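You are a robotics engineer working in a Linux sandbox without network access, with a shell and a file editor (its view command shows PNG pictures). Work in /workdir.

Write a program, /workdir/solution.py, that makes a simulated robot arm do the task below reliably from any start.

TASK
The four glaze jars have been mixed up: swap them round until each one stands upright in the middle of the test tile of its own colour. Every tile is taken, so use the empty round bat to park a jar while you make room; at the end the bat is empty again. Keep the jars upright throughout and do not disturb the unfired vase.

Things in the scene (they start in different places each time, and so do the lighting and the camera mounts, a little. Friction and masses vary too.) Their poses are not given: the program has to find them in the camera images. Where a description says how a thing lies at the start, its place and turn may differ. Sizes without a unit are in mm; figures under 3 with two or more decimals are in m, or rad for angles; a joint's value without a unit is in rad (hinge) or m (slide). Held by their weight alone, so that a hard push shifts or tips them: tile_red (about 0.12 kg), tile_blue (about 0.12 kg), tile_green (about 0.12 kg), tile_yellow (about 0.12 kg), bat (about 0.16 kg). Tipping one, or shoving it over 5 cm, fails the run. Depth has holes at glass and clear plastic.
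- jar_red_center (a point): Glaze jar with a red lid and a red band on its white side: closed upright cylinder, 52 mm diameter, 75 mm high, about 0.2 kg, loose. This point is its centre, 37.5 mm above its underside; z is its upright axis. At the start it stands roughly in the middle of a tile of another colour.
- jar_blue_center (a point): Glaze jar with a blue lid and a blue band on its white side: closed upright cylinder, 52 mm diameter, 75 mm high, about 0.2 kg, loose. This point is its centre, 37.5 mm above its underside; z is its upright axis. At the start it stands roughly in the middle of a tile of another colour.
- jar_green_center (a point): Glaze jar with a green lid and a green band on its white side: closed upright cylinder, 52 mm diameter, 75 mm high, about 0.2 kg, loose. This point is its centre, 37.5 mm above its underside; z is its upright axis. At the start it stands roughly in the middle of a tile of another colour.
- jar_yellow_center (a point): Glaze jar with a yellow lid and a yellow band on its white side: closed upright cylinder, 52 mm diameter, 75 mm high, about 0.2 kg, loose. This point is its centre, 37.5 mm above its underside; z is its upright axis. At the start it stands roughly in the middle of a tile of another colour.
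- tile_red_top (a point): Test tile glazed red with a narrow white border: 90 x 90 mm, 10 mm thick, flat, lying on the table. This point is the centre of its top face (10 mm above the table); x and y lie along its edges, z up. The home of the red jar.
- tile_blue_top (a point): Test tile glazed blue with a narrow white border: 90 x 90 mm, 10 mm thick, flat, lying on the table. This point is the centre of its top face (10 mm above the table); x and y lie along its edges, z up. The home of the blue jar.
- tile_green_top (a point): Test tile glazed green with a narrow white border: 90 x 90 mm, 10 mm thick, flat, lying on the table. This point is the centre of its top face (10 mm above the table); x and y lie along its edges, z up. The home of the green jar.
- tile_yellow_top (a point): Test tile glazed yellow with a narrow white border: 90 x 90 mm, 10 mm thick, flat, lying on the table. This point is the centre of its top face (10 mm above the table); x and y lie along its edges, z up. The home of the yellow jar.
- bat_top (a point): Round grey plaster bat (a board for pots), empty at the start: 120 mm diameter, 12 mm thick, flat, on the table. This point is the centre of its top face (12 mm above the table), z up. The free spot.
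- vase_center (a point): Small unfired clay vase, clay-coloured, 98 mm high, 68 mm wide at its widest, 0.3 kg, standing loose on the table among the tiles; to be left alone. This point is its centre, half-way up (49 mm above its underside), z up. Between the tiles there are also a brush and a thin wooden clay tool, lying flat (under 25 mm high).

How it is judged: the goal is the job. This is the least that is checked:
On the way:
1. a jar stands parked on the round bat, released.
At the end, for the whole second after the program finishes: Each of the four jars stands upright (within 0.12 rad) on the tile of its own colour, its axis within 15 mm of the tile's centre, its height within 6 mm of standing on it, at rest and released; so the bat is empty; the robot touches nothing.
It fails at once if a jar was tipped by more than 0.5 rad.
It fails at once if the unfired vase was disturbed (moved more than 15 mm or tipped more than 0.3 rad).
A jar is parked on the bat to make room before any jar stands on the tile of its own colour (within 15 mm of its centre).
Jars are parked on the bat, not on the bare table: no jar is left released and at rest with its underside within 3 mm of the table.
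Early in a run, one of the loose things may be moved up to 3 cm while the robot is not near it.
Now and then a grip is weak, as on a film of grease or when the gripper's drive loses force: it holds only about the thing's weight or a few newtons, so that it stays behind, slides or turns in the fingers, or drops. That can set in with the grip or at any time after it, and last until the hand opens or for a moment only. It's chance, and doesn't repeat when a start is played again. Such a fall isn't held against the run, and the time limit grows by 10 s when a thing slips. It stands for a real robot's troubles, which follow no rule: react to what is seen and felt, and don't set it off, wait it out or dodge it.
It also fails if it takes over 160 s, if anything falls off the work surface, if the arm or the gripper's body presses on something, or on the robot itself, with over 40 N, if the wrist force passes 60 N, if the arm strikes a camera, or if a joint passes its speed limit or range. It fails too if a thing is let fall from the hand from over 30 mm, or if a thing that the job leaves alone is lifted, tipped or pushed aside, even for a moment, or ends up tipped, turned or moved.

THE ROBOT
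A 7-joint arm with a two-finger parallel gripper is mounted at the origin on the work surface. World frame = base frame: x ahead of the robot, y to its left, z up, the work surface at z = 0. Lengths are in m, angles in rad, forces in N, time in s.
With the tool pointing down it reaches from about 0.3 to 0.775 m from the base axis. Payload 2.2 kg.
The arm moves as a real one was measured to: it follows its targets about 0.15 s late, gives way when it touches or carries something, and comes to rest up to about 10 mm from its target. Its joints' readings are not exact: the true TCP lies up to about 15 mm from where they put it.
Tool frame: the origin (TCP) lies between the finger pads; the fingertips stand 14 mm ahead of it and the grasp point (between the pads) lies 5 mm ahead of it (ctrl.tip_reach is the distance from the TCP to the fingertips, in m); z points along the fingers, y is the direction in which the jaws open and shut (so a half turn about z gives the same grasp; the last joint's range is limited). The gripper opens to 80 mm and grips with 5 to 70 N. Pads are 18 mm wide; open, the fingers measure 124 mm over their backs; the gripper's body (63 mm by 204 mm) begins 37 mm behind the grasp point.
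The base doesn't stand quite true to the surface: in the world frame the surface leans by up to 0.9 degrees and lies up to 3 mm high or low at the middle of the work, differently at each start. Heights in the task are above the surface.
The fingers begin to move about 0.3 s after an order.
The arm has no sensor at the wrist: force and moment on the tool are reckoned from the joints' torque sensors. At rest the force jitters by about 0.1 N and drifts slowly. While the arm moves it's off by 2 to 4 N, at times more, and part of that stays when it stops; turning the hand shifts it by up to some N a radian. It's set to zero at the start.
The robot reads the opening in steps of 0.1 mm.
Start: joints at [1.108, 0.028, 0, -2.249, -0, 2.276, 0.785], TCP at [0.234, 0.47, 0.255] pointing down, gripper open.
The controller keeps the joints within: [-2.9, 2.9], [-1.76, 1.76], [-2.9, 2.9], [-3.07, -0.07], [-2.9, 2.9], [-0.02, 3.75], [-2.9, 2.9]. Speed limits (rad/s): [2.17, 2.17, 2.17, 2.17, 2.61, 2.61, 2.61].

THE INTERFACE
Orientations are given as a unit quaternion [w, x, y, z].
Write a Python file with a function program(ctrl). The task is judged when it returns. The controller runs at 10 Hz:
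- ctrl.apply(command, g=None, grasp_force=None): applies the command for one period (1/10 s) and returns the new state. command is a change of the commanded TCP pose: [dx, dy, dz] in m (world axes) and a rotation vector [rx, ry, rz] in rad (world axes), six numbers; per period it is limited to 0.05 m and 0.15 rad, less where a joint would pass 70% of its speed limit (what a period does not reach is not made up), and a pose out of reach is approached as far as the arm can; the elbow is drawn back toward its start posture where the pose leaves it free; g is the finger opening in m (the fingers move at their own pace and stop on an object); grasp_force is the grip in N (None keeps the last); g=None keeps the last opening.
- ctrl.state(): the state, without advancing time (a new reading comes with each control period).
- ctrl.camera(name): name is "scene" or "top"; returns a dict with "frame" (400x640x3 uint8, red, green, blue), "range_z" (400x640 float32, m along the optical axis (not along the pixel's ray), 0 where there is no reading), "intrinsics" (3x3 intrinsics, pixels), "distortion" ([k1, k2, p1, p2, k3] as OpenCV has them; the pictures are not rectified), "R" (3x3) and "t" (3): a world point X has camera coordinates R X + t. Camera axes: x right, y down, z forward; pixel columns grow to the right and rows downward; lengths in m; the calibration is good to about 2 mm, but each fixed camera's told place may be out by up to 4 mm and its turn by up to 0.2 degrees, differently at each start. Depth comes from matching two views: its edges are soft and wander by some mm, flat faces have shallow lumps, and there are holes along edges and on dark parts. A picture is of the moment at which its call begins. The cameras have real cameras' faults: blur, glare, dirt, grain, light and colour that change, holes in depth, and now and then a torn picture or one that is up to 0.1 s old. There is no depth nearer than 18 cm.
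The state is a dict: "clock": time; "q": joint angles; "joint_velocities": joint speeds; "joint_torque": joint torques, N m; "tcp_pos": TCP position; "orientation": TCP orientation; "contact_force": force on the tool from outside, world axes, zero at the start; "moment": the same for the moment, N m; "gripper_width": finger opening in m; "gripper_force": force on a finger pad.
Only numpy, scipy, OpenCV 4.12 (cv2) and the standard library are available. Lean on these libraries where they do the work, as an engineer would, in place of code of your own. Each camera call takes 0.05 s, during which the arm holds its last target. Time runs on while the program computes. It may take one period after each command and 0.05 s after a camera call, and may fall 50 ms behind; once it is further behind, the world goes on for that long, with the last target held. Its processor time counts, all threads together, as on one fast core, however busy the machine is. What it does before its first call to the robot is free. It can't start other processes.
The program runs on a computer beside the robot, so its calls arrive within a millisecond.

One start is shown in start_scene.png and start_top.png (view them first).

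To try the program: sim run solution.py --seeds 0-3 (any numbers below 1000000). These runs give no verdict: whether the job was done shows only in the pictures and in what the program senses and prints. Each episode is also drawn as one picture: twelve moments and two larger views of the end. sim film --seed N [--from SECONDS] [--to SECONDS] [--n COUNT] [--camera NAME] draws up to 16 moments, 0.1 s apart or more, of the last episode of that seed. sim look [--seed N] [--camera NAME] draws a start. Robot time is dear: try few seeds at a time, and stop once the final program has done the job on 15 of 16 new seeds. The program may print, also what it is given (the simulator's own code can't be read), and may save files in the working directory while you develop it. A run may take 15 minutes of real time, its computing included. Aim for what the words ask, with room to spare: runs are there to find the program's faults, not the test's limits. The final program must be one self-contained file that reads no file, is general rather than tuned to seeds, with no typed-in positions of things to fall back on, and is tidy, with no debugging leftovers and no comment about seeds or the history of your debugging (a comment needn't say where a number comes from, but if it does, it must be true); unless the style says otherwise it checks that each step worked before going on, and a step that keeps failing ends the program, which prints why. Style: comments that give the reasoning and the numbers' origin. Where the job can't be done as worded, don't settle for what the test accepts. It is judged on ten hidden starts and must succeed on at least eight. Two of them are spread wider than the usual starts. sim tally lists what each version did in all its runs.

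View /workdir/start_scene.png

View /workdir/start_top.png

```bash
cd /workdir; ls -la; sim --help; sim run --help; python3 -V; nproc
```

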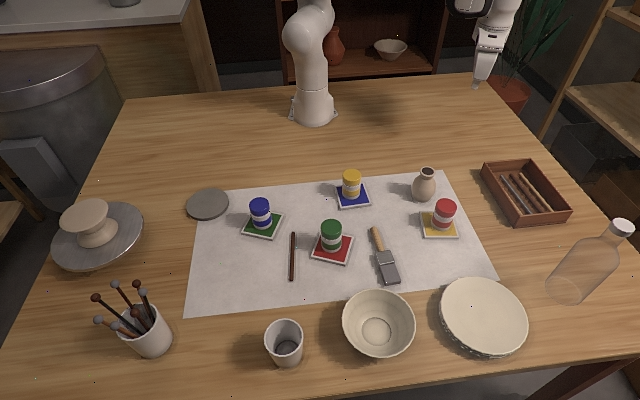

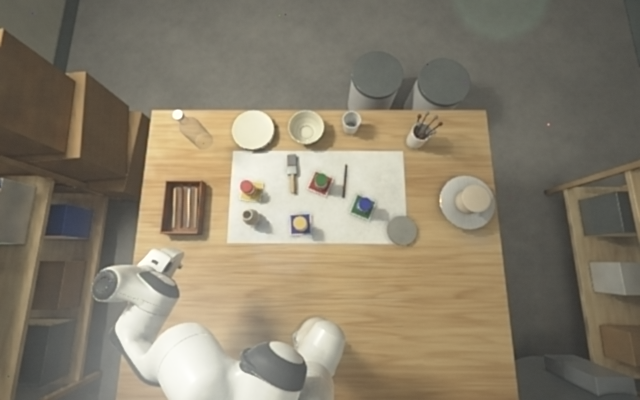

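```text
total 608
drwxr-xr-x  3 agent agent   4096 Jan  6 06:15 .
drwxr-xr-x 23 root  root    4096 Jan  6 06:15 ..
drwxr-xr-x  2 agent agent   4096 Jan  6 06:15 pics
-rw-r--r--  1 agent agent 351920 Jan  1  1970 start_scene.png
-rw-r--r--  1 agent agent 255547 Jan  1  1970 start_top.png
usage: sim [-h] {run,look,film,tally} ...

positional arguments:
  {run,look,film,tally}

options:
  -h, --help            show this help message and exit
usage: sim run [-h] [--seeds SEEDS] [--film] program

positional arguments:
  program

options:
  -h, --help     show this help message and exit
  --seeds SEEDS
  --film
Python 3.13.15
4
```

```bash
cd /workdir; sim look --help; sim film --help; mkdir -p data; cat > grab.py <<'E'
import numpy as np, pickle, time
def program(ctrl):
    out=[]
    for i in range(4):
        out.append({n:ctrl.camera(n) for n in ("scene","top")})
        s=ctrl.apply([0]*6)
    print(s, ctrl.tip_reach, [a for a in dir(ctrl) if a[0]!='_'])
    for n in ("scene","top"):
        c=out[0][n]; print(n,{k:v for k,v in c.items() if k not in('frame','range_z')}, -np.array(c['R']).T@c['t'])
    import os
    k=len(os.listdir('data'))
    pickle.dump(out,open('data/g%02d.pkl'%k,'wb'))
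E
sim run grab.py --seeds 0; ls data pics; sim tally
```

```text
usage: sim look [-h] [--seed SEED] [--camera CAMERA]

options:
  -h, --help       show this help message and exit
  --seed SEED
  --camera CAMERA
usage: sim film [-h] [--seed SEED] [--from START] [--to STOP] [--n N]
                [--camera CAMERA]

options:
  -h, --help       show this help message and exit
  --seed SEED
  --from START
  --to STOP
  --n N
  --camera CAMERA
seed 0: ran (2.1 s)
  peaks (forces smoothed over 0.04 s; joint_speed as a share of its limit): {'wrist_N': 0.04, 'joint_speed': 0.0}
  printed:
    {'clock': 0.8, 'q': array([ 1.10790093e+00,  2.69015810e-02,  1.01212220e-04, -2.25028086e+00,
           -1.70670294e-06,  2.27617029e+00,  7.85399424e-01]), 'joint_velocities': array([-9.73054412e-04, -1.06002765e-03, -3.30288138e-04, -1.41239691e-04,
            9.88307248e-05, -3.28282084e-04,  3.96091507e-04]), 'joint_torque': array([-8.72530557e-02, -2.93276563e+01, -4.92952247e-03,  2.10368837e+01,
            4.75908601e-01,  2.36456411e+00,  2.41573269e-02]), 'tcp_pos': array([0.23412973, 0.46926028, 0.25448624]), 'orientation': array([ 2.65639687e-04,  8.50426639e-01,  5.26093409e-01, -4.30756030e-04]), 'contact_force': array([-0.02560986, -0.11063702,  0.05802132]), 'moment': array([-0.03196727, -0.006773  ,  0.00227094]), 'gripper_force': 0.0, 'gripper_width': 0.080512} 0.0136 ['PlanningError', 'apply', 'camera', 'state', 'tip_reach']
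    scene {'intrinsics': array([[360.09444444,   0.        , 323.37777778],
           [  0.        , 359.63888889, 199.73888889],
           [  0.        ,   0.        ,   1.        ]]), 'distortion': array([-0.0562 ,  0.06441,  0.0006 ,  0.00081, -0.02084]), 'R': array([[ 0.13535914,  0.99071851,  0.01243947],
           [ 0.73790713, -0.09242398, -0.66854384],
           [-0.66118905,  0.09967269, -0.74356869]]), 't': array([-0.06737418, -0.32526017,  1.34804102])} [ 1.14044148 -0.09767587  0.7857485 ]
    top {'intrinsics': array([[291.41111111,   0.        , 320.62222222],
           [  0.        , 291.23333333, 203.58888889],
           [  0.        ,   0.        ,   1.        ]]), 'distortion': array([0., 0., 0., 0., 0.]), 'R': array([[-0.00587409, -0.99996211, -0.00642437],
           [-0.98277835,  0.0069595 , -0.18465718],
           [ 0.1846949 ,  0.00522904, -0.982782  ]]), 't': array([-0.01231871,  0.51080129,  1.11444036])} [ 0.29610064 -0.02170061  1.18949591]
seed 0 drawn, picture: /workdir/pics/film_1_0.png
1 run
data:
g00.pkl

pics:
film_1_0.png
version 1, grab.py: 1 runs, on seeds 0; peak wrist force 0 N, highest fall 0 mm, largest shift of a thing to be left alone 0 mm
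The program as it stands hasn't run.
```

```bash
cd /workdir; sed -i '/print/d;/for n in ("scene","top"):$/d' grab.py; sed -i "s/k=len(os.listdir('data'))/k=int(abs(out[0]['scene']['t'][0])*1e7)/; s/g%02d/g%07d/" grab.py; cat grab.py; sim run grab.py --seeds 1-9 | grep -v peaks; ls -tr data; python3 -c "import cv2,scipy,matplotlib"
```

```text
import numpy as np, pickle, time
def program(ctrl):
    out=[]
    for i in range(4):
        out.append({n:ctrl.camera(n) for n in ("scene","top")})
        s=ctrl.apply([0]*6)
    import os
    k=int(abs(out[0]['scene']['t'][0])*1e7)
    pickle.dump(out,open('data/g%07d.pkl'%k,'wb'))
seed 1: ran (2.1 s)
seed 2: ran (2.1 s)
seed 3: ran (2.1 s)
seed 4: ran (2.1 s)
seed 5: ran (2.1 s)
seed 6: ran (2.1 s)
seed 7: ran (2.1 s)
seed 8: ran (2.1 s)
seed 9: ran (2.1 s)
seed 1 drawn, picture: /workdir/pics/film_10_1.png
seed 2 drawn, picture: /workdir/pics/film_10_2.png
seed 3 drawn, picture: /workdir/pics/film_10_3.png
seed 4 drawn, picture: /workdir/pics/film_10_4.png
seed 5 drawn, picture: /workdir/pics/film_10_5.png
seed 6 drawn, picture: /workdir/pics/film_10_6.png
seed 7 drawn, picture: /workdir/pics/film_10_7.png
seed 8 drawn, picture: /workdir/pics/film_10_8.png
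seed 9 drawn, picture: /workdir/pics/film_10_9.png
9 run
g00.pkl
g0988030.pkl
g0488053.pkl
g0849662.pkl
g0580346.pkl
g0897876.pkl
g0644941.pkl
g0689787.pkl
g0478274.pkl
g0812180.pkl
Traceback (most recent call last):
  File "<string>", line 1, in <module>
    import cv2,scipy,matplotlib
ModuleNotFoundError: No module named 'matplotlib'
```

```bash
cd /workdir; i=0; for f in $(ls -tr data); do mv data/$f data/s$i.pkl; i=$((i+1)); done
cat > v.py <<'E'
import pickle,numpy as np,cv2
D=[pickle.load(open(f'data/s{i}.pkl','rb')) for i in range(10)]
for n in('scene','top'):
    ims=[d[0][n]['frame'][...,::-1] for d in D[1:]]
    cv2.imwrite(f'm_{n}.png',np.vstack([np.hstack(ims[i:i+3]) for i in(0,3,6)]))
for d in D:
    print([ (np.round(-d[0][n]['R'].T@d[0][n]['t'],3),d[0][n]['intrinsics'][0,0].round()) for n in('scene','top')])
E
python3 v.py
```

View /workdir/m_scene.png

View /workdir/m_top.png

```text
[(array([ 1.14 , -0.098,  0.786]), np.float64(360.0)), (array([ 0.296, -0.022,  1.189]), np.float64(291.0))]
[(array([ 1.151, -0.112,  0.739]), np.float64(360.0)), (array([ 2.960e-01, -1.000e-03,  1.212e+00]), np.float64(291.0))]
[(array([ 1.158, -0.095,  0.772]), np.float64(360.0)), (array([0.287, 0.003, 1.212]), np.float64(291.0))]
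[(array([ 1.163, -0.075,  0.768]), np.float64(360.0)), (array([ 0.292, -0.012,  1.219]), np.float64(291.0))]
[(array([ 1.147, -0.106,  0.78 ]), np.float64(360.0)), (array([ 0.286, -0.006,  1.209]), np.float64(291.0))]
[(array([ 1.15 , -0.101,  0.772]), np.float64(360.0)), (array([ 0.331, -0.019,  1.206]), np.float64(291.0))]
[(array([ 1.146, -0.114,  0.768]), np.float64(360.0)), (array([ 0.29 , -0.005,  1.2  ]), np.float64(291.0))]
[(array([ 1.13 , -0.119,  0.751]), np.float64(360.0)), (array([ 0.27 , -0.025,  1.193]), np.float64(291.0))]
[(array([ 1.176, -0.092,  0.742]), np.float64(360.0)), (array([0.318, 0.01 , 1.204]), np.float64(291.0))]
[(array([ 1.157, -0.081,  0.751]), np.float64(360.0)), (array([0.301, 0.003, 1.215]), np.float64(291.0))]
```

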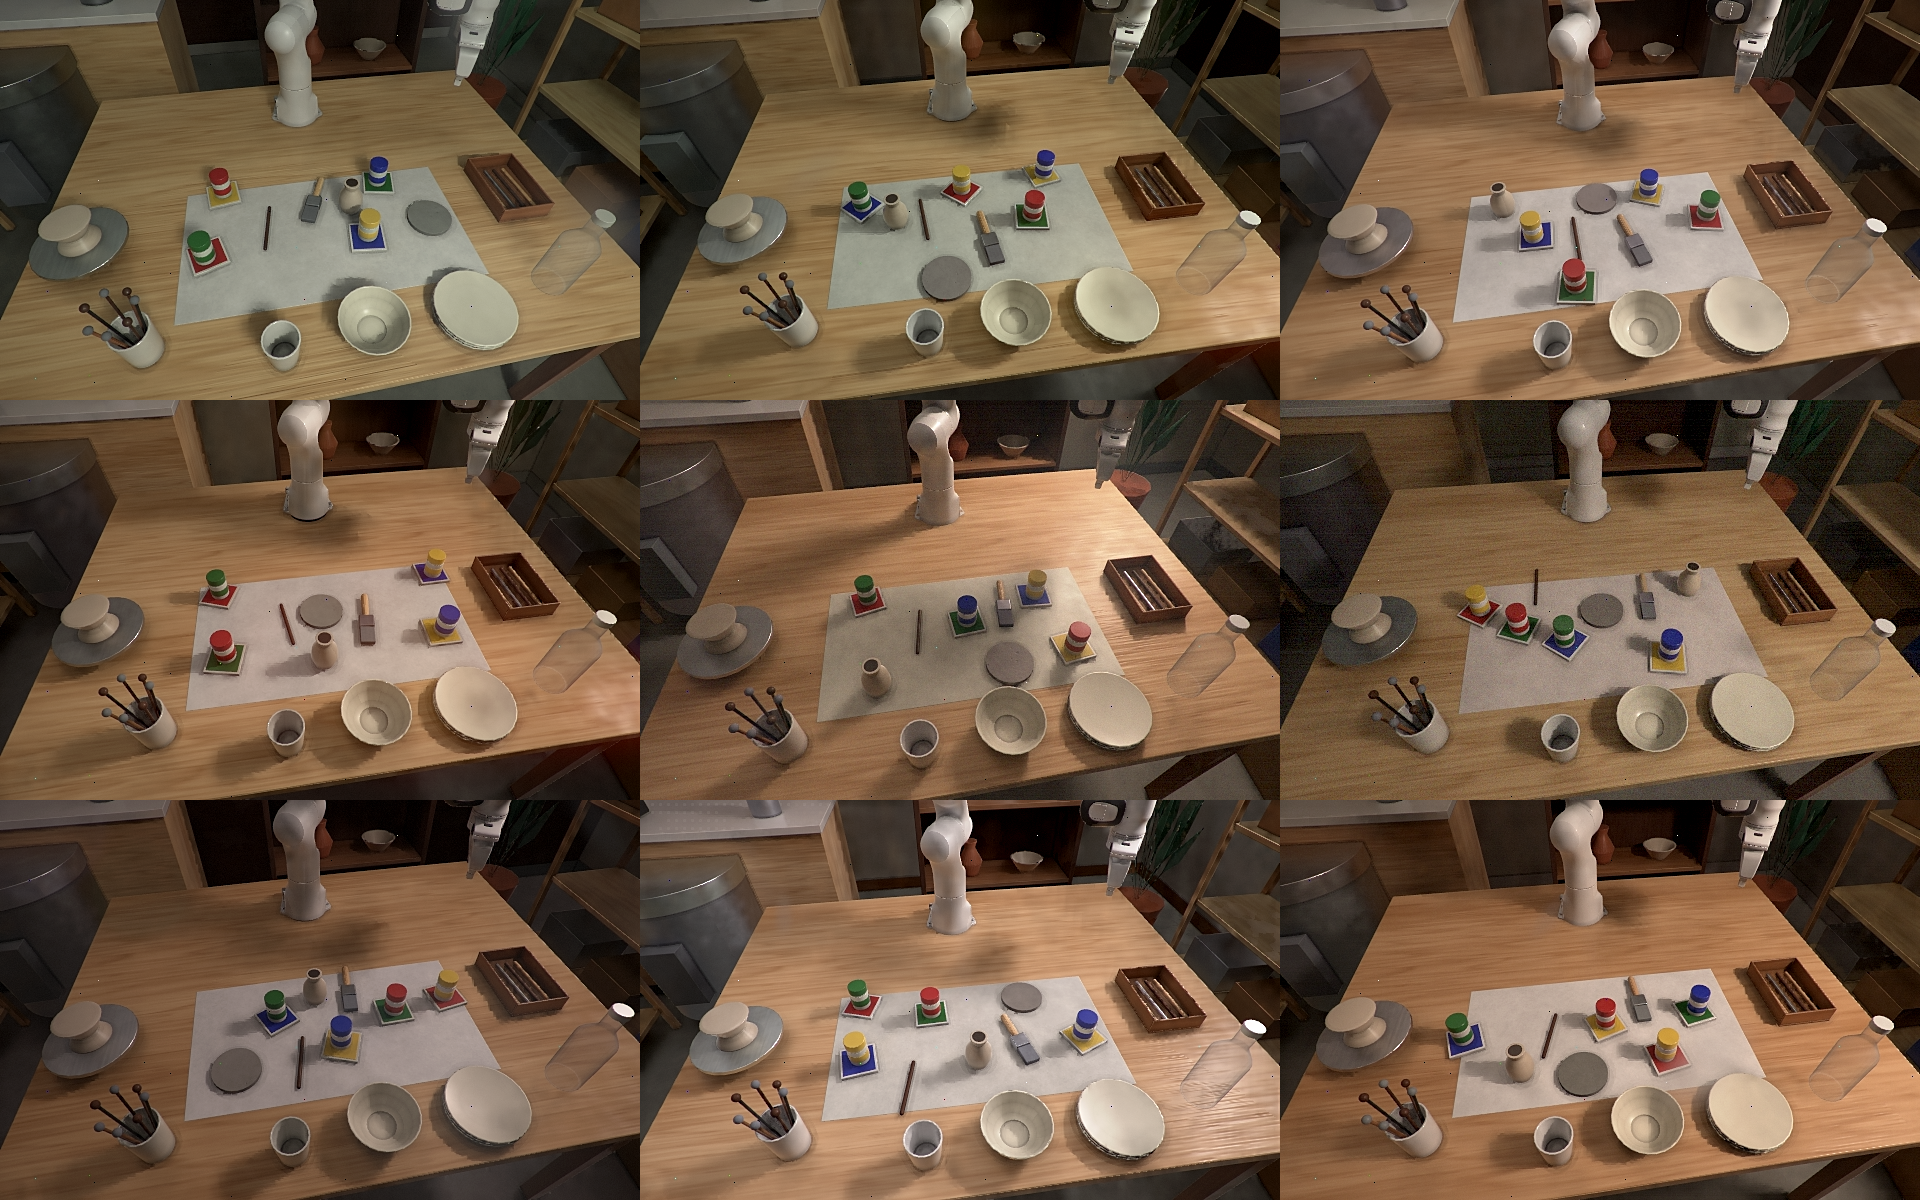

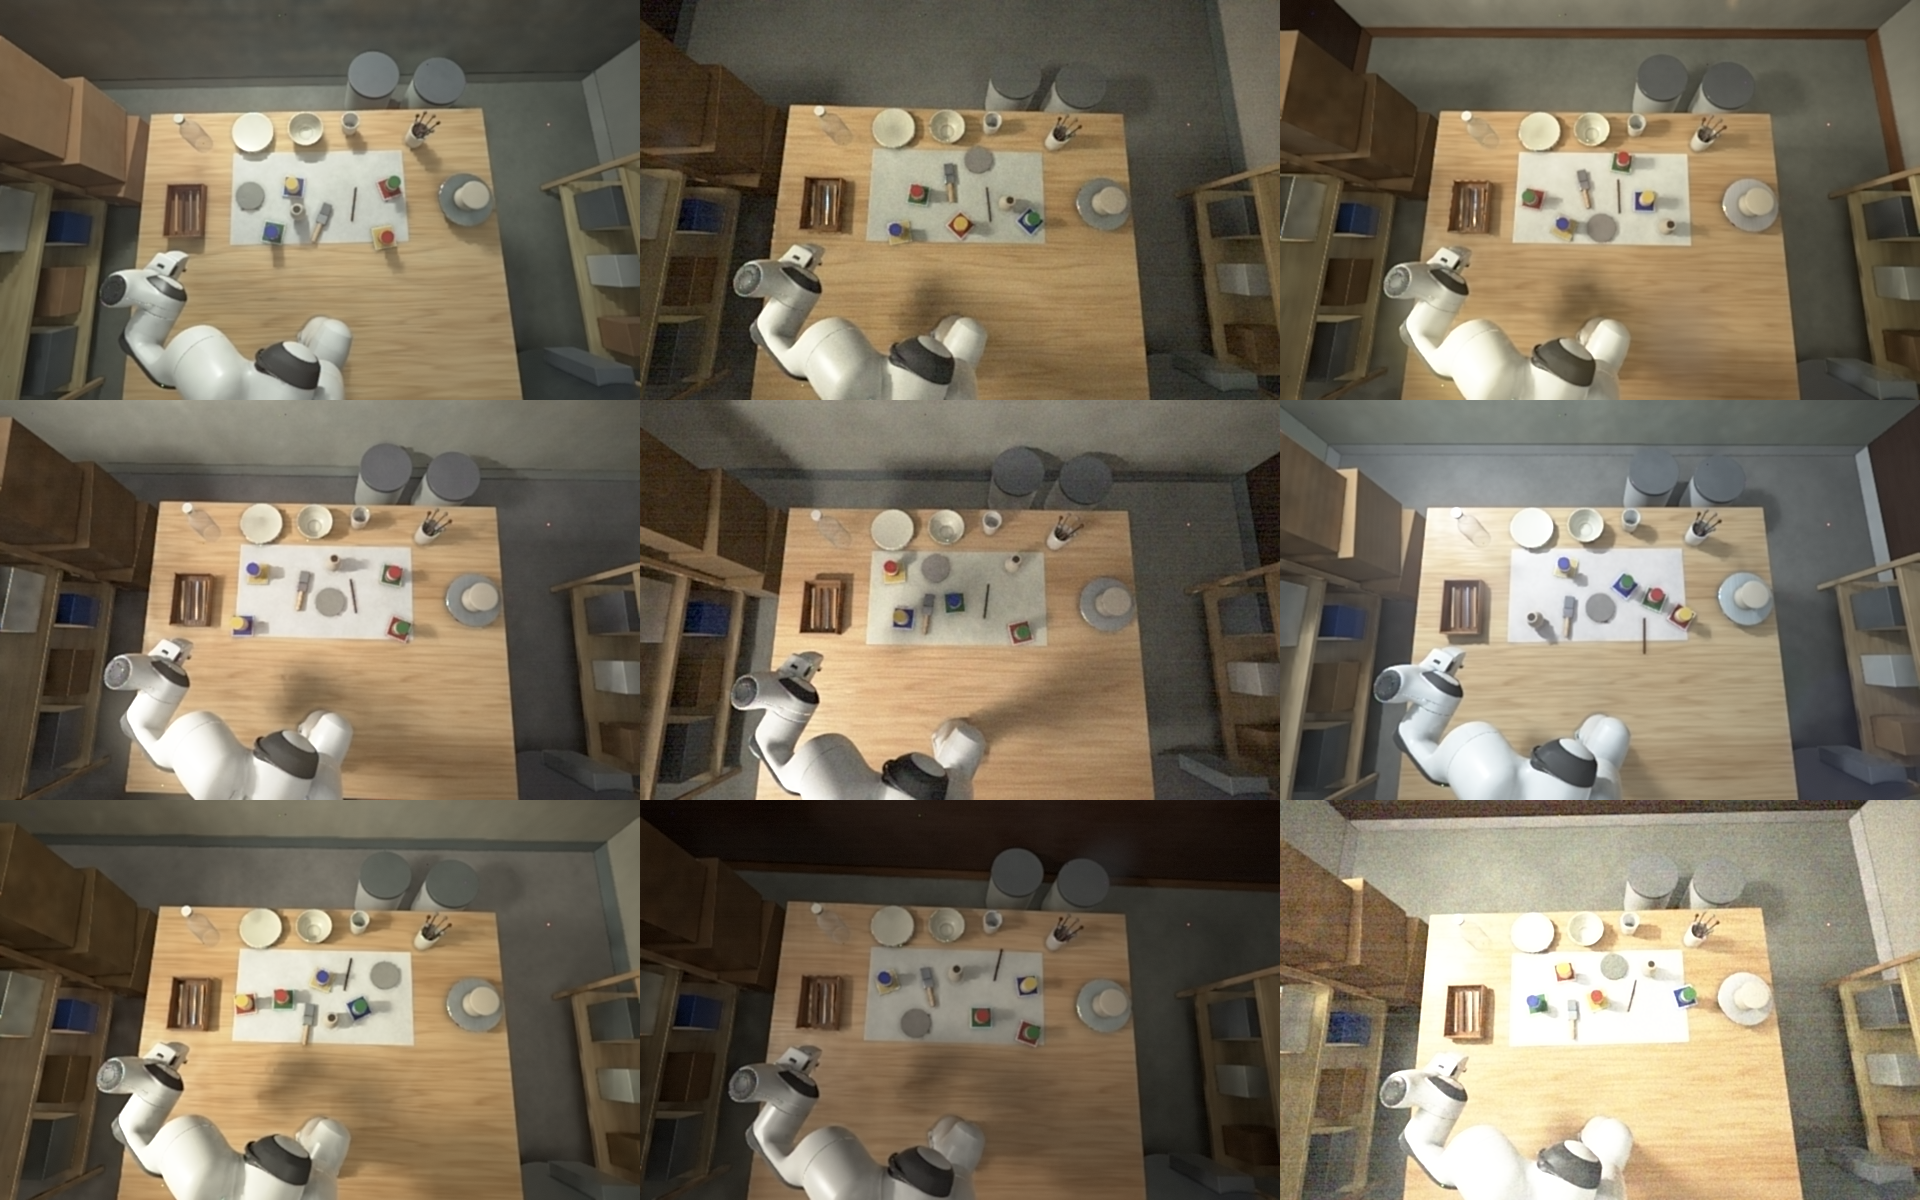

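```bash
cd /workdir; cat > v.py <<'E'
import pickle,numpy as np,cv2
D=[pickle.load(open(f'data/s{i}.pkl','rb')) for i in range(10)]
def cloud(c):
    u,v=np.meshgrid(np.arange(640.),np.arange(400.))
    r=cv2.undistortPoints(np.stack([u,v],-1).reshape(-1,1,2),c['intrinsics'],c['distortion']).reshape(400,640,2)
    P=np.dstack([r,np.ones((400,640))])*c['range_z'][...,None]
    return (P-c['t'])@c['R']
rows=[]
for n,sl,s in(('scene',np.s_[130:320,150:490],3),('top',np.s_[135:255,220:424],5)):
  rows=[]
  for i in (1,4,5,6):
    c=D[i][0][n]; P=cloud(c); ok=c['range_z']>0
    m=ok&(abs(P[...,2])<.02)&(P[...,0]>.2)&(P[...,0]<.75)&(abs(P[...,1])<.45)
    Q=P[m];A=np.c_[Q[:,:2],np.ones(len(Q))];w=np.ones(len(Q),bool)
    for _ in range(5):
        k=np.linalg.lstsq(A[w],Q[w,2],rcond=None)[0];r=Q[:,2]-A@k;w=abs(r)<2.5*r[w].std()
    print(n,i,k,k@[.55,0,1],r[w].std())
    h=P[...,2]-P[...,0]*k[0]-P[...,1]*k[1]-k[2]
    hc=cv2.applyColorMap(np.clip((h+.01)/.11*255,0,255).astype('u1'),cv2.COLORMAP_TURBO);hc[~ok]=0
    rows.append(cv2.resize(np.hstack([c['frame'][...,::-1][sl],hc[sl]]),None,fx=s,fy=s,interpolation=0))
  cv2.imwrite(f'm_{n}.png',np.vstack(rows))
E
python3 v.py
```

View /workdir/m_scene.png

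View /workdir/m_top.png

```text
scene 1 [-0.01024452  0.00140029  0.00023798] -0.005396506406854293 0.002096374768518236
scene 4 [ 0.0166484   0.00342488 -0.01399401] -0.004837391865282221 0.002196812837621561
scene 5 [-0.00854106  0.00299429  0.0100391 ] 0.0053415168936922185 0.0021432997054018385
scene 6 [-0.00064022  0.0118404  -0.00059561] -0.0009477301580280816 0.0021293875117604512
top 1 [-0.00715647  0.00397231  0.00242107] -0.0015149877969912705 0.005381080373677362
top 4 [ 0.01675386  0.00212248 -0.00906172] 0.00015289847731563 0.005281878709667766
top 5 [-0.00579277 -0.00037146  0.01042051] 0.007234486946619376 0.005050935617910286
top 6 [ 0.00360155  0.01290226 -0.00372396] -0.0017431084429801228 0.005171961081208094
```

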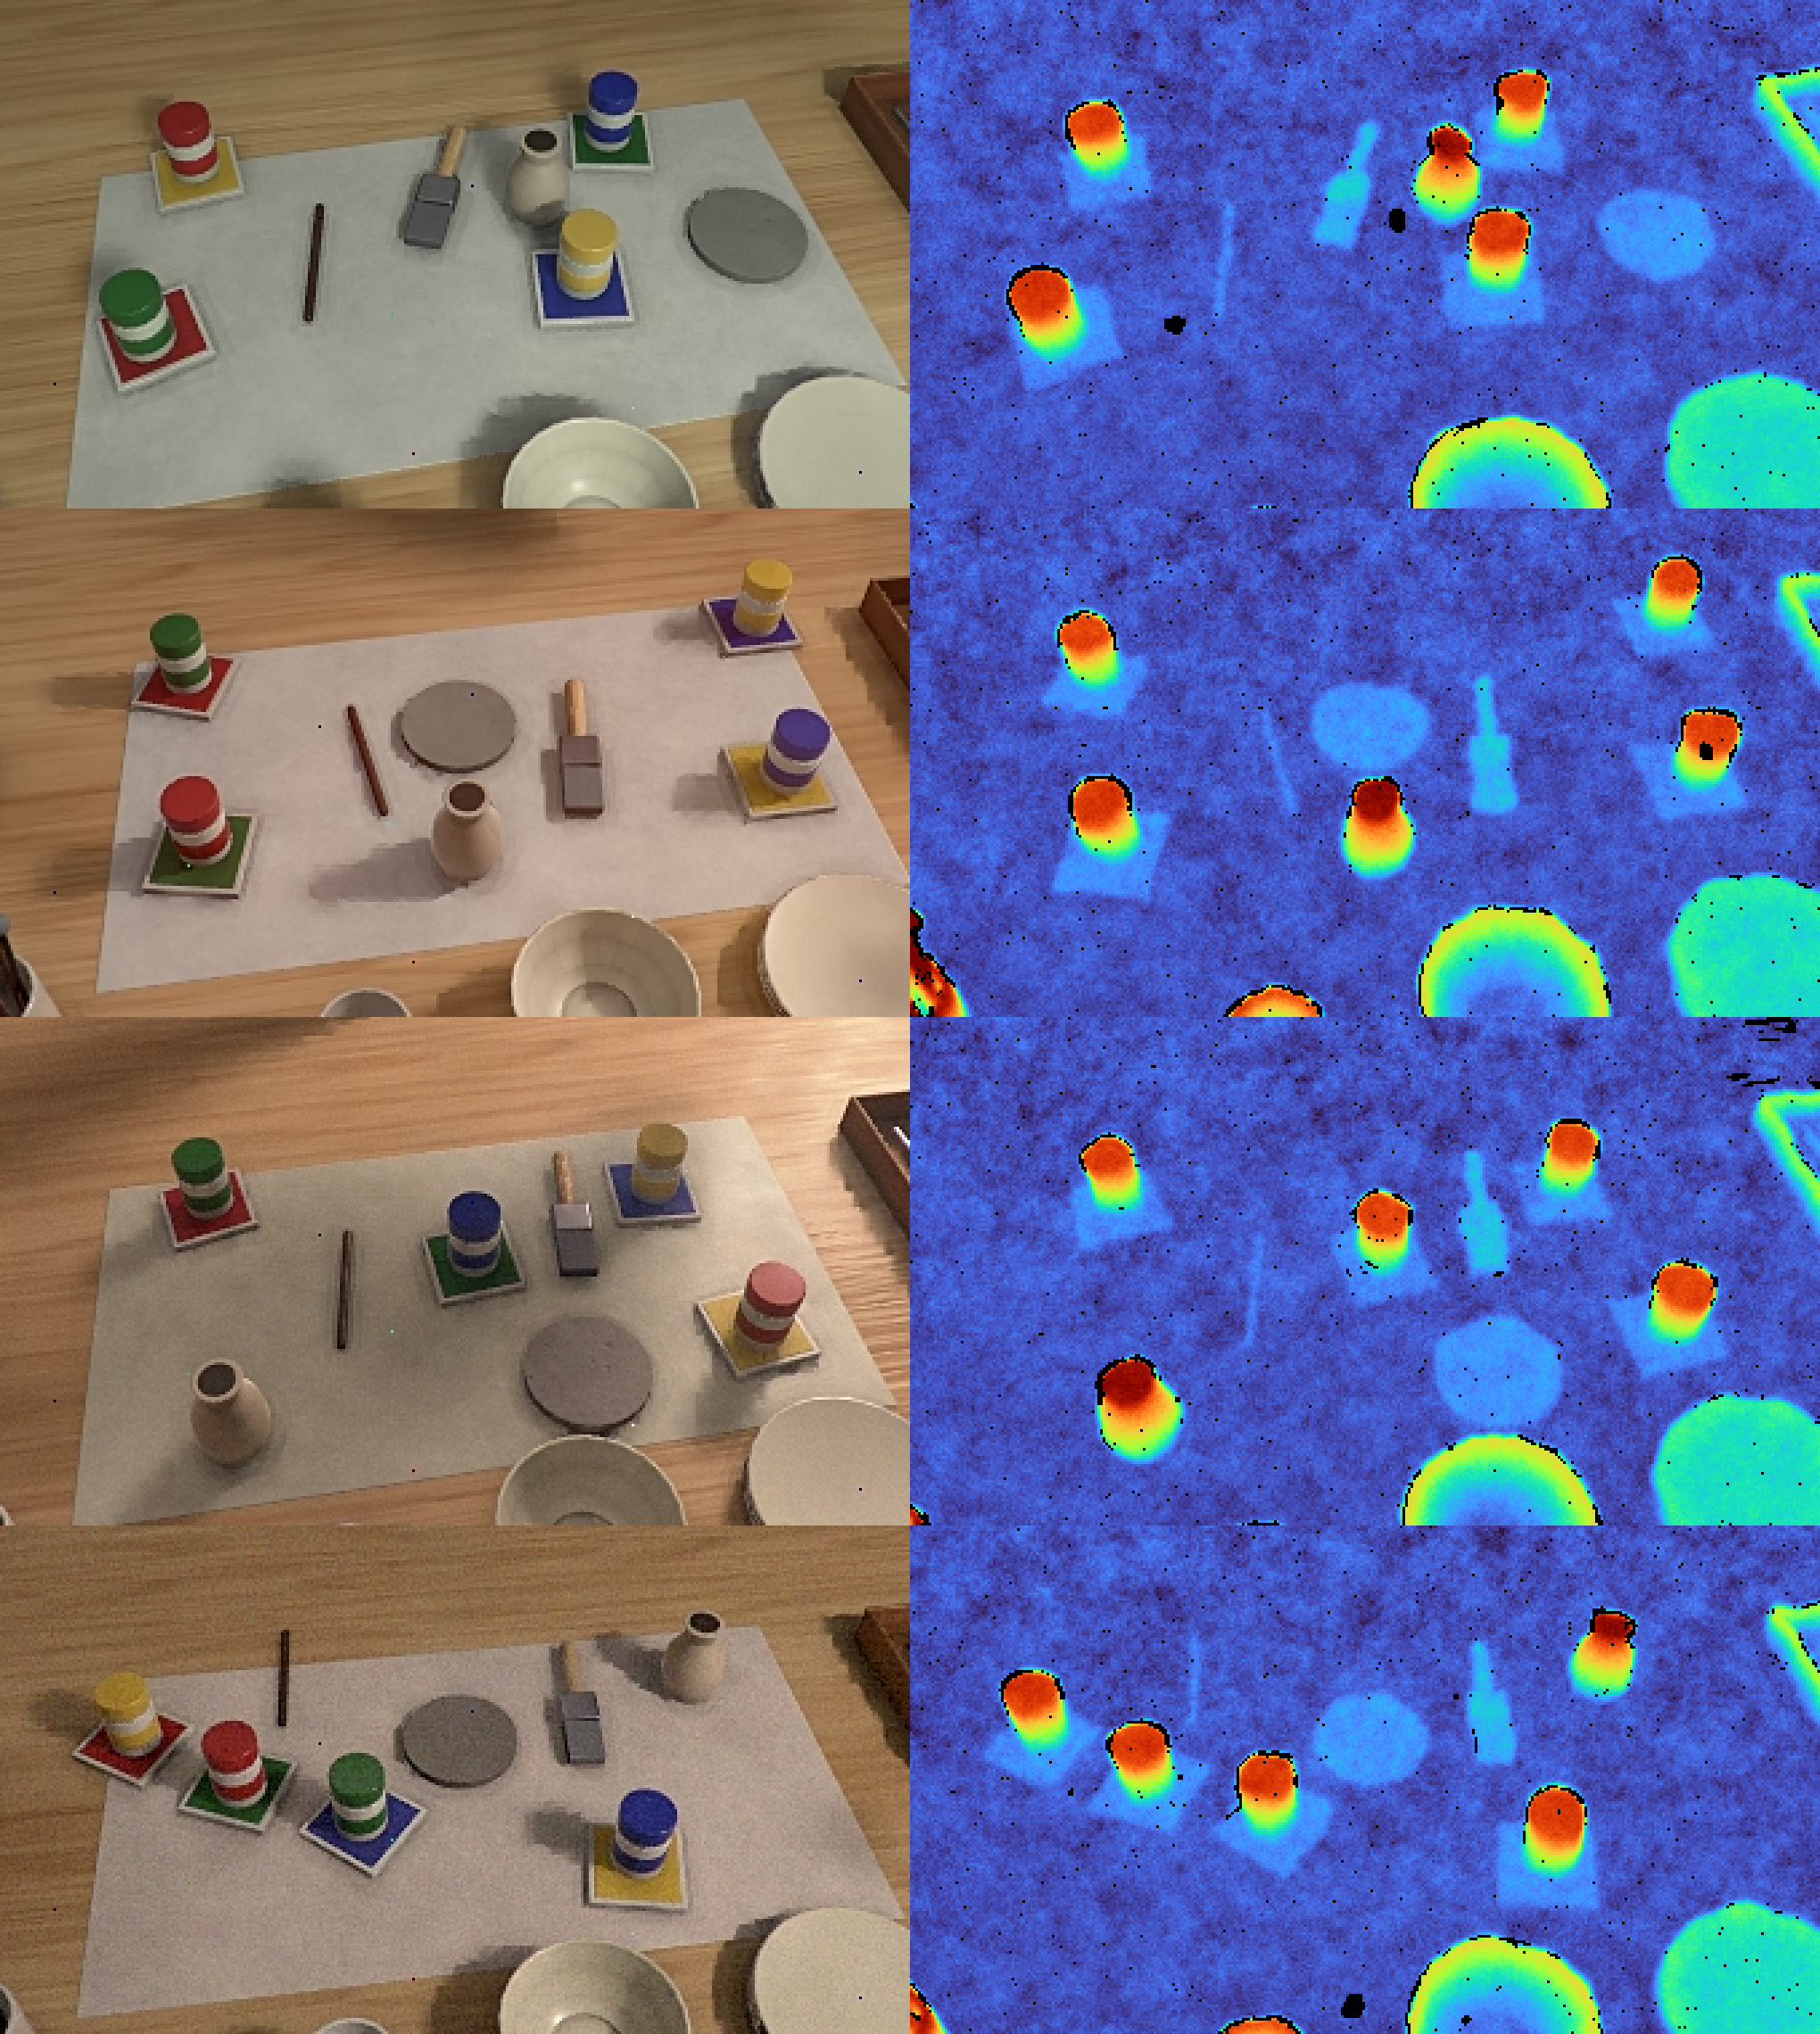

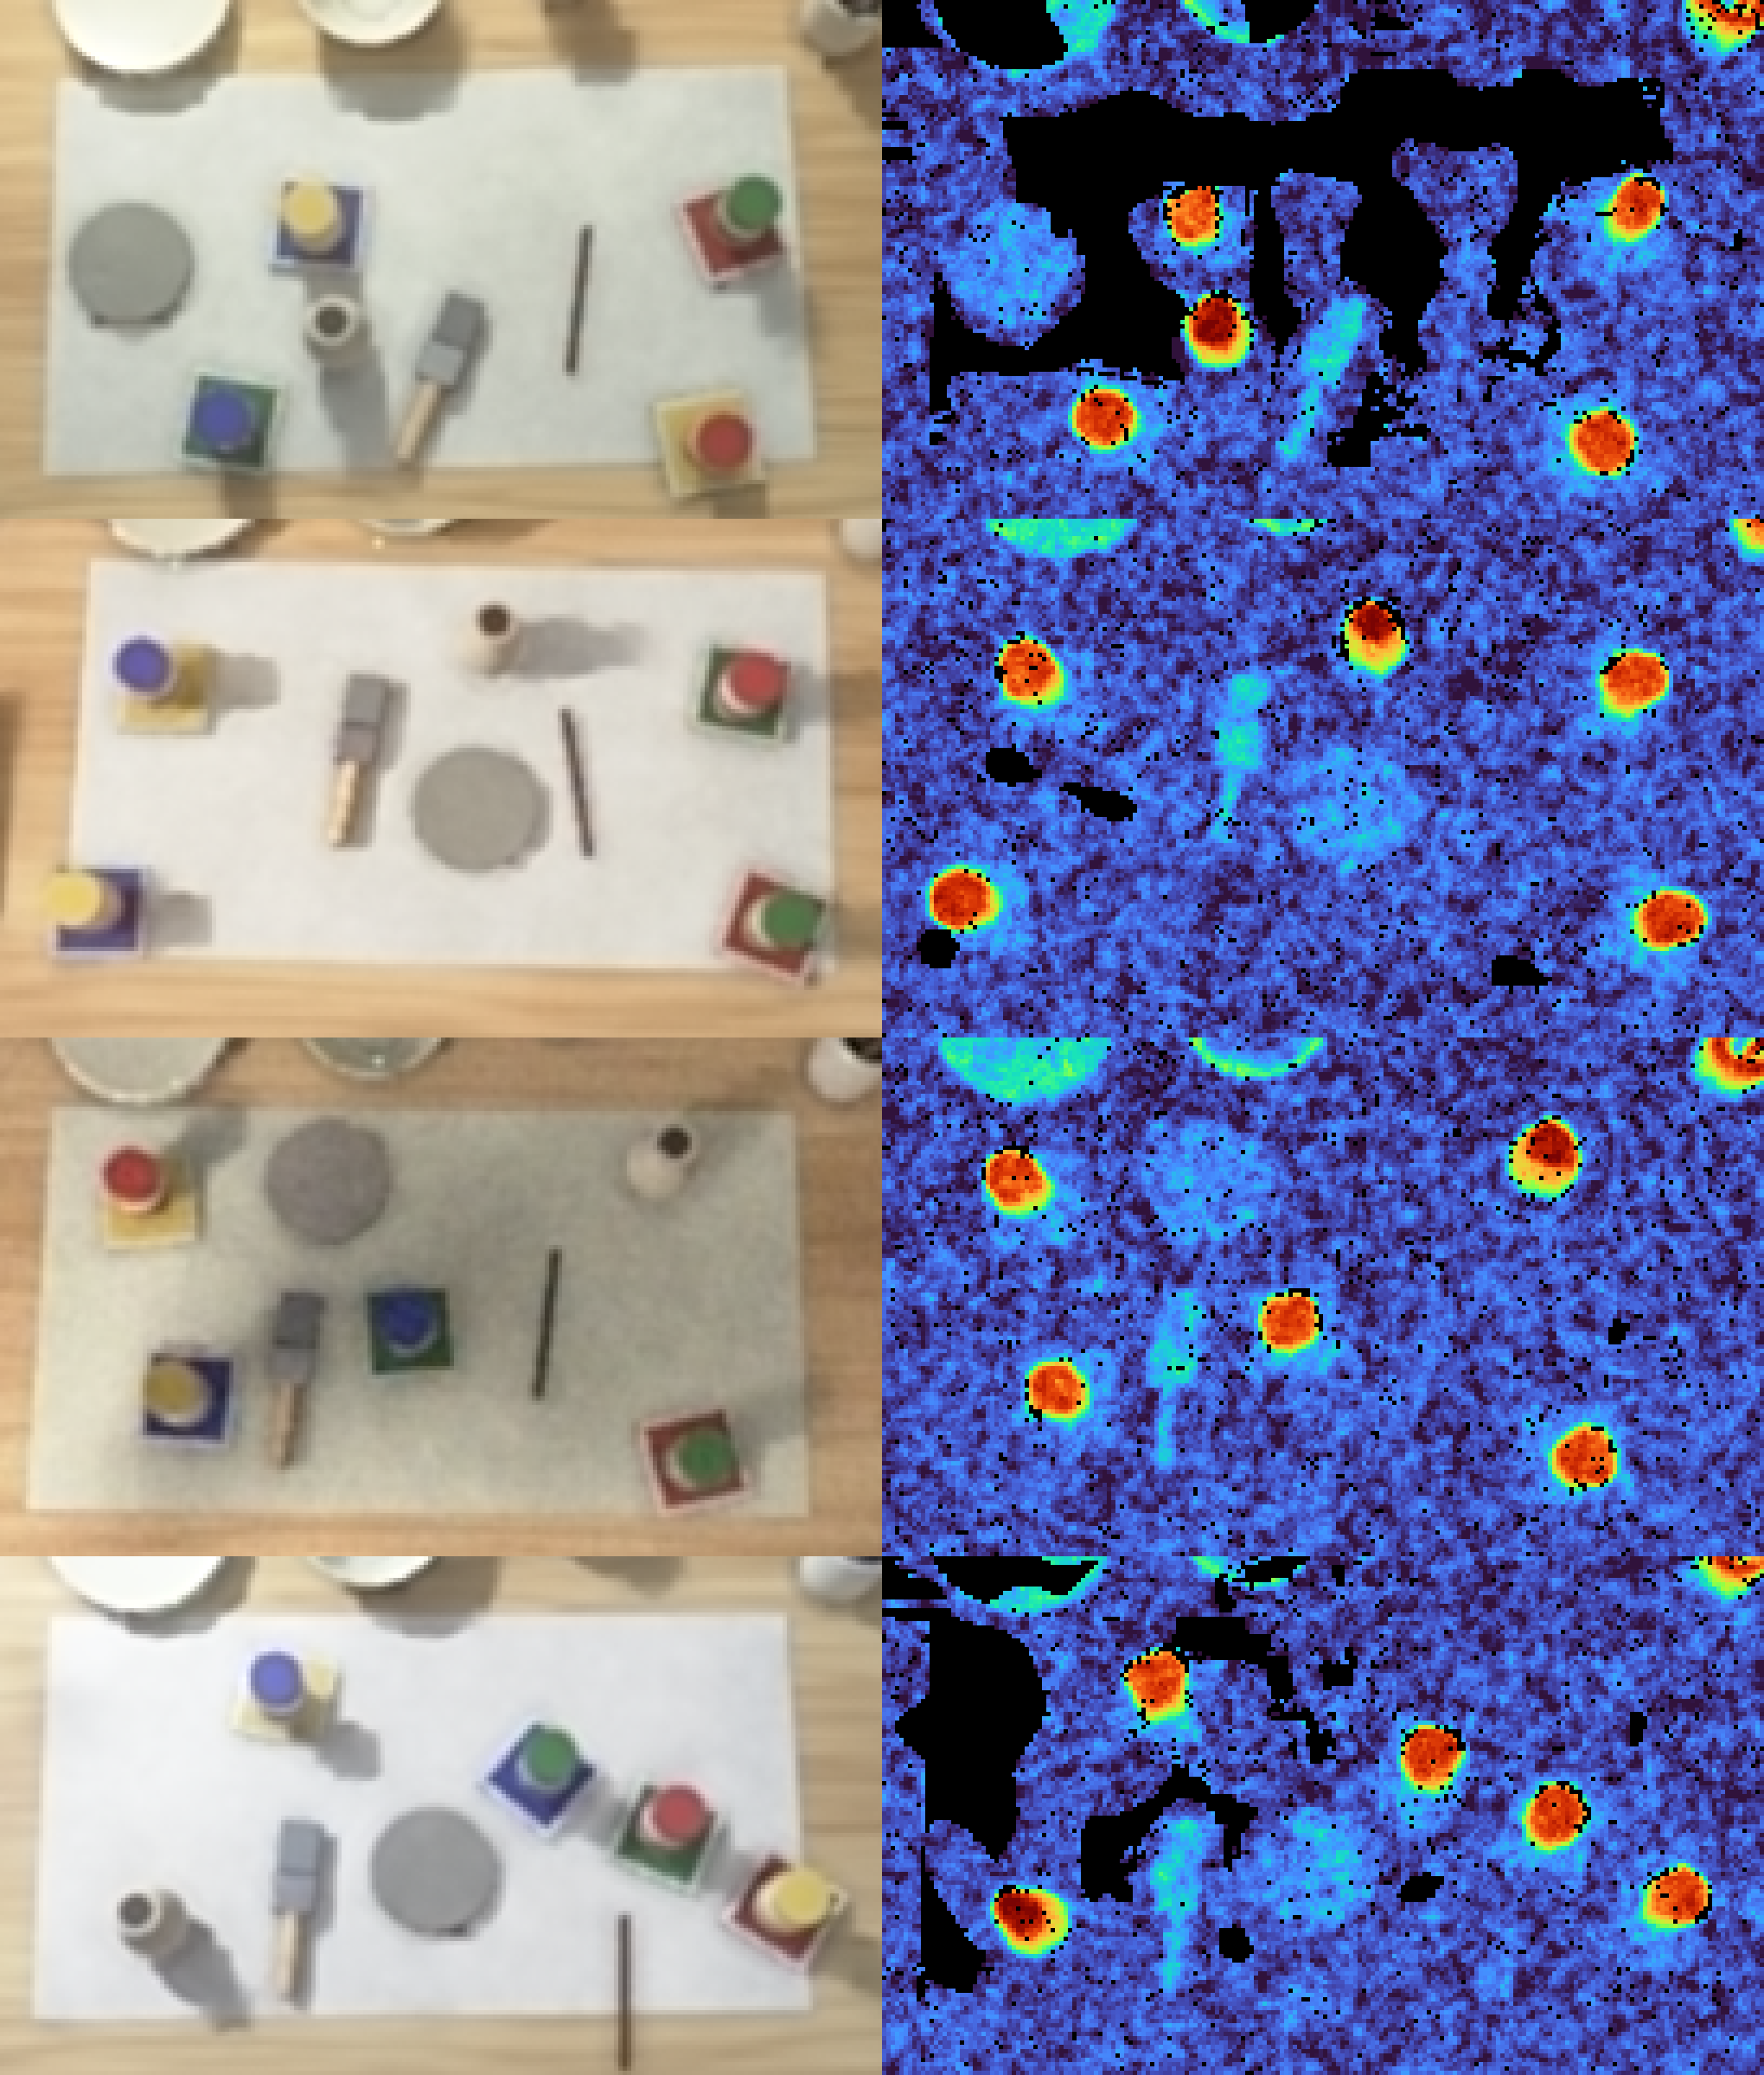

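```bash
cd /workdir; cat > ex.py <<'E'
import numpy as np, pickle
from scipy.spatial.transform import Rotation as Rot
def program(ctrl):
    s=ctrl.state(); log=[]; shots=[]
    P=np.array(s['tcp_pos']); yaw=[1.108]
    def ap(c,g=None):
        s=ctrl.apply(c,g); log.append((P.copy(),yaw[0],s)); return s
    def go(p,y,T,g=None):
        n=int(T*10); p0=P.copy(); y0=yaw[0]
        for i in range(1,n+1):
            u=i/n; u=u**3*(10-15*u+6*u*u)
            d=p0+(np.array(p)-p0)*u-P; dy=y0+(y-y0)*u-yaw[0]
            P[:]+=d; yaw[0]+=dy
            ap([*d,0,0,dy],g)
        for i in range(8): ap([0]*6)
    def shot():
        fr=[]
        for i in range(3): fr.append(ctrl.camera('scene'))
        shots.append((ctrl.state(),fr,ctrl.camera('top')))
    shot()
    go([.52,0,.16],0,2.5);shot()
    for y in (.5,1.0,1.57,2.3,3.14): go([.52,0,.16],y,1.3);shot()
    go([.52,0,.16],-.8,4.5);shot()
    go([.45,-.28,.16],0,2);shot()
    go([.66,-.2,.16],0,1.5);shot()
    go([.66,.2,.16],0,2);shot()
    go([.45,.28,.16],0,1.5);shot()
    go([.45,.28,.16],0,.5,.052);shot()
    pickle.dump((log,shots),open('data/ex.pkl','wb'))
E
sim run ex.py --seeds 3
cat > v.py <<'E'
import pickle,numpy as np,cv2
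from scipy.spatial.transform import Rotation as Rot
np.set_printoptions(precision=4,suppress=True,linewidth=170)
log,shots=pickle.load(open('data/ex.pkl','rb'))
for P,y,s in log[:36]: print(round(s['clock'],2),P,s['tcp_pos']-P,s['contact_force'].round(1))
def cloud(c):
    u,v=np.meshgrid(np.arange(640.),np.arange(400.))
    r=cv2.undistortPoints(np.stack([u,v],-1).reshape(-1,1,2),c['intrinsics'],c['distortion']).reshape(400,640,2)
    P=np.dstack([r,np.ones((400,640))])*c['range_z'][...,None]
    return (P-c['t'])@c['R']
T=[]
for s,fr,top in shots[1:]:
    R=Rot.from_quat(s['orientation'],scalar_first=True).as_matrix()
    print(s['tcp_pos'],R[:,2],np.arctan2(R[1,0],R[0,0]).round(3),s['contact_force'].round(1),s['q'].round(2))
    c=fr[0];x=c['R']@s['tcp_pos']+c['t'];u,v,_=(c['intrinsics']@x/x[2]).astype(int)
    sl=np.s_[max(v-70,0):max(v-70,0)+100,u-55:u+55]
    h=cloud(c)[...,2]-s['tcp_pos'][2]
    hc=cv2.applyColorMap(np.clip((h+.03)/.15*255,0,255).astype('u1'),cv2.COLORMAP_TURBO);hc[c['range_z']==0]=0
    T.append(cv2.resize(np.hstack([c['frame'][...,::-1][sl],hc[sl]]),None,fx=3,fy=3,interpolation=0))
cv2.imwrite('m.png',np.vstack([np.hstack(T[i:i+3]) for i in range(0,12,3)]))
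E
python3 v.py
```

View /workdir/m.png

```text
seed 3: stopped at 33.20 s: the program stopped with an error, or used up its computing time (33.2 s)
  peaks (forces smoothed over 0.04 s; joint_speed as a share of its limit): {'wrist_N': 1.08, 'joint_speed': 0.57}
  printed:
    Traceback (most recent call last):
      File "/workdir/ex.py", line 29, in program
        pickle.dump((log,shots),open('data/ex.pkl','wb'))
        ~~~~~~~~~~~^^^^^^^^^^^^^^^^^^^^^^^^^^^^^^^^^^^^^^
    OSError: [Errno 27] File too large
seed 3 drawn, picture: /workdir/pics/film_11_3.png
1 run
Traceback (most recent call last):
  File "/workdir/v.py", line 4, in <module>
    log,shots=pickle.load(open('data/ex.pkl','rb'))
              ~~~~~~~~~~~^^^^^^^^^^^^^^^^^^^^^^^^^^
_pickle.UnpicklingError: pickle data was truncated
```

```text
The path /workdir/m.png does not exist. Please provide a valid path.
```

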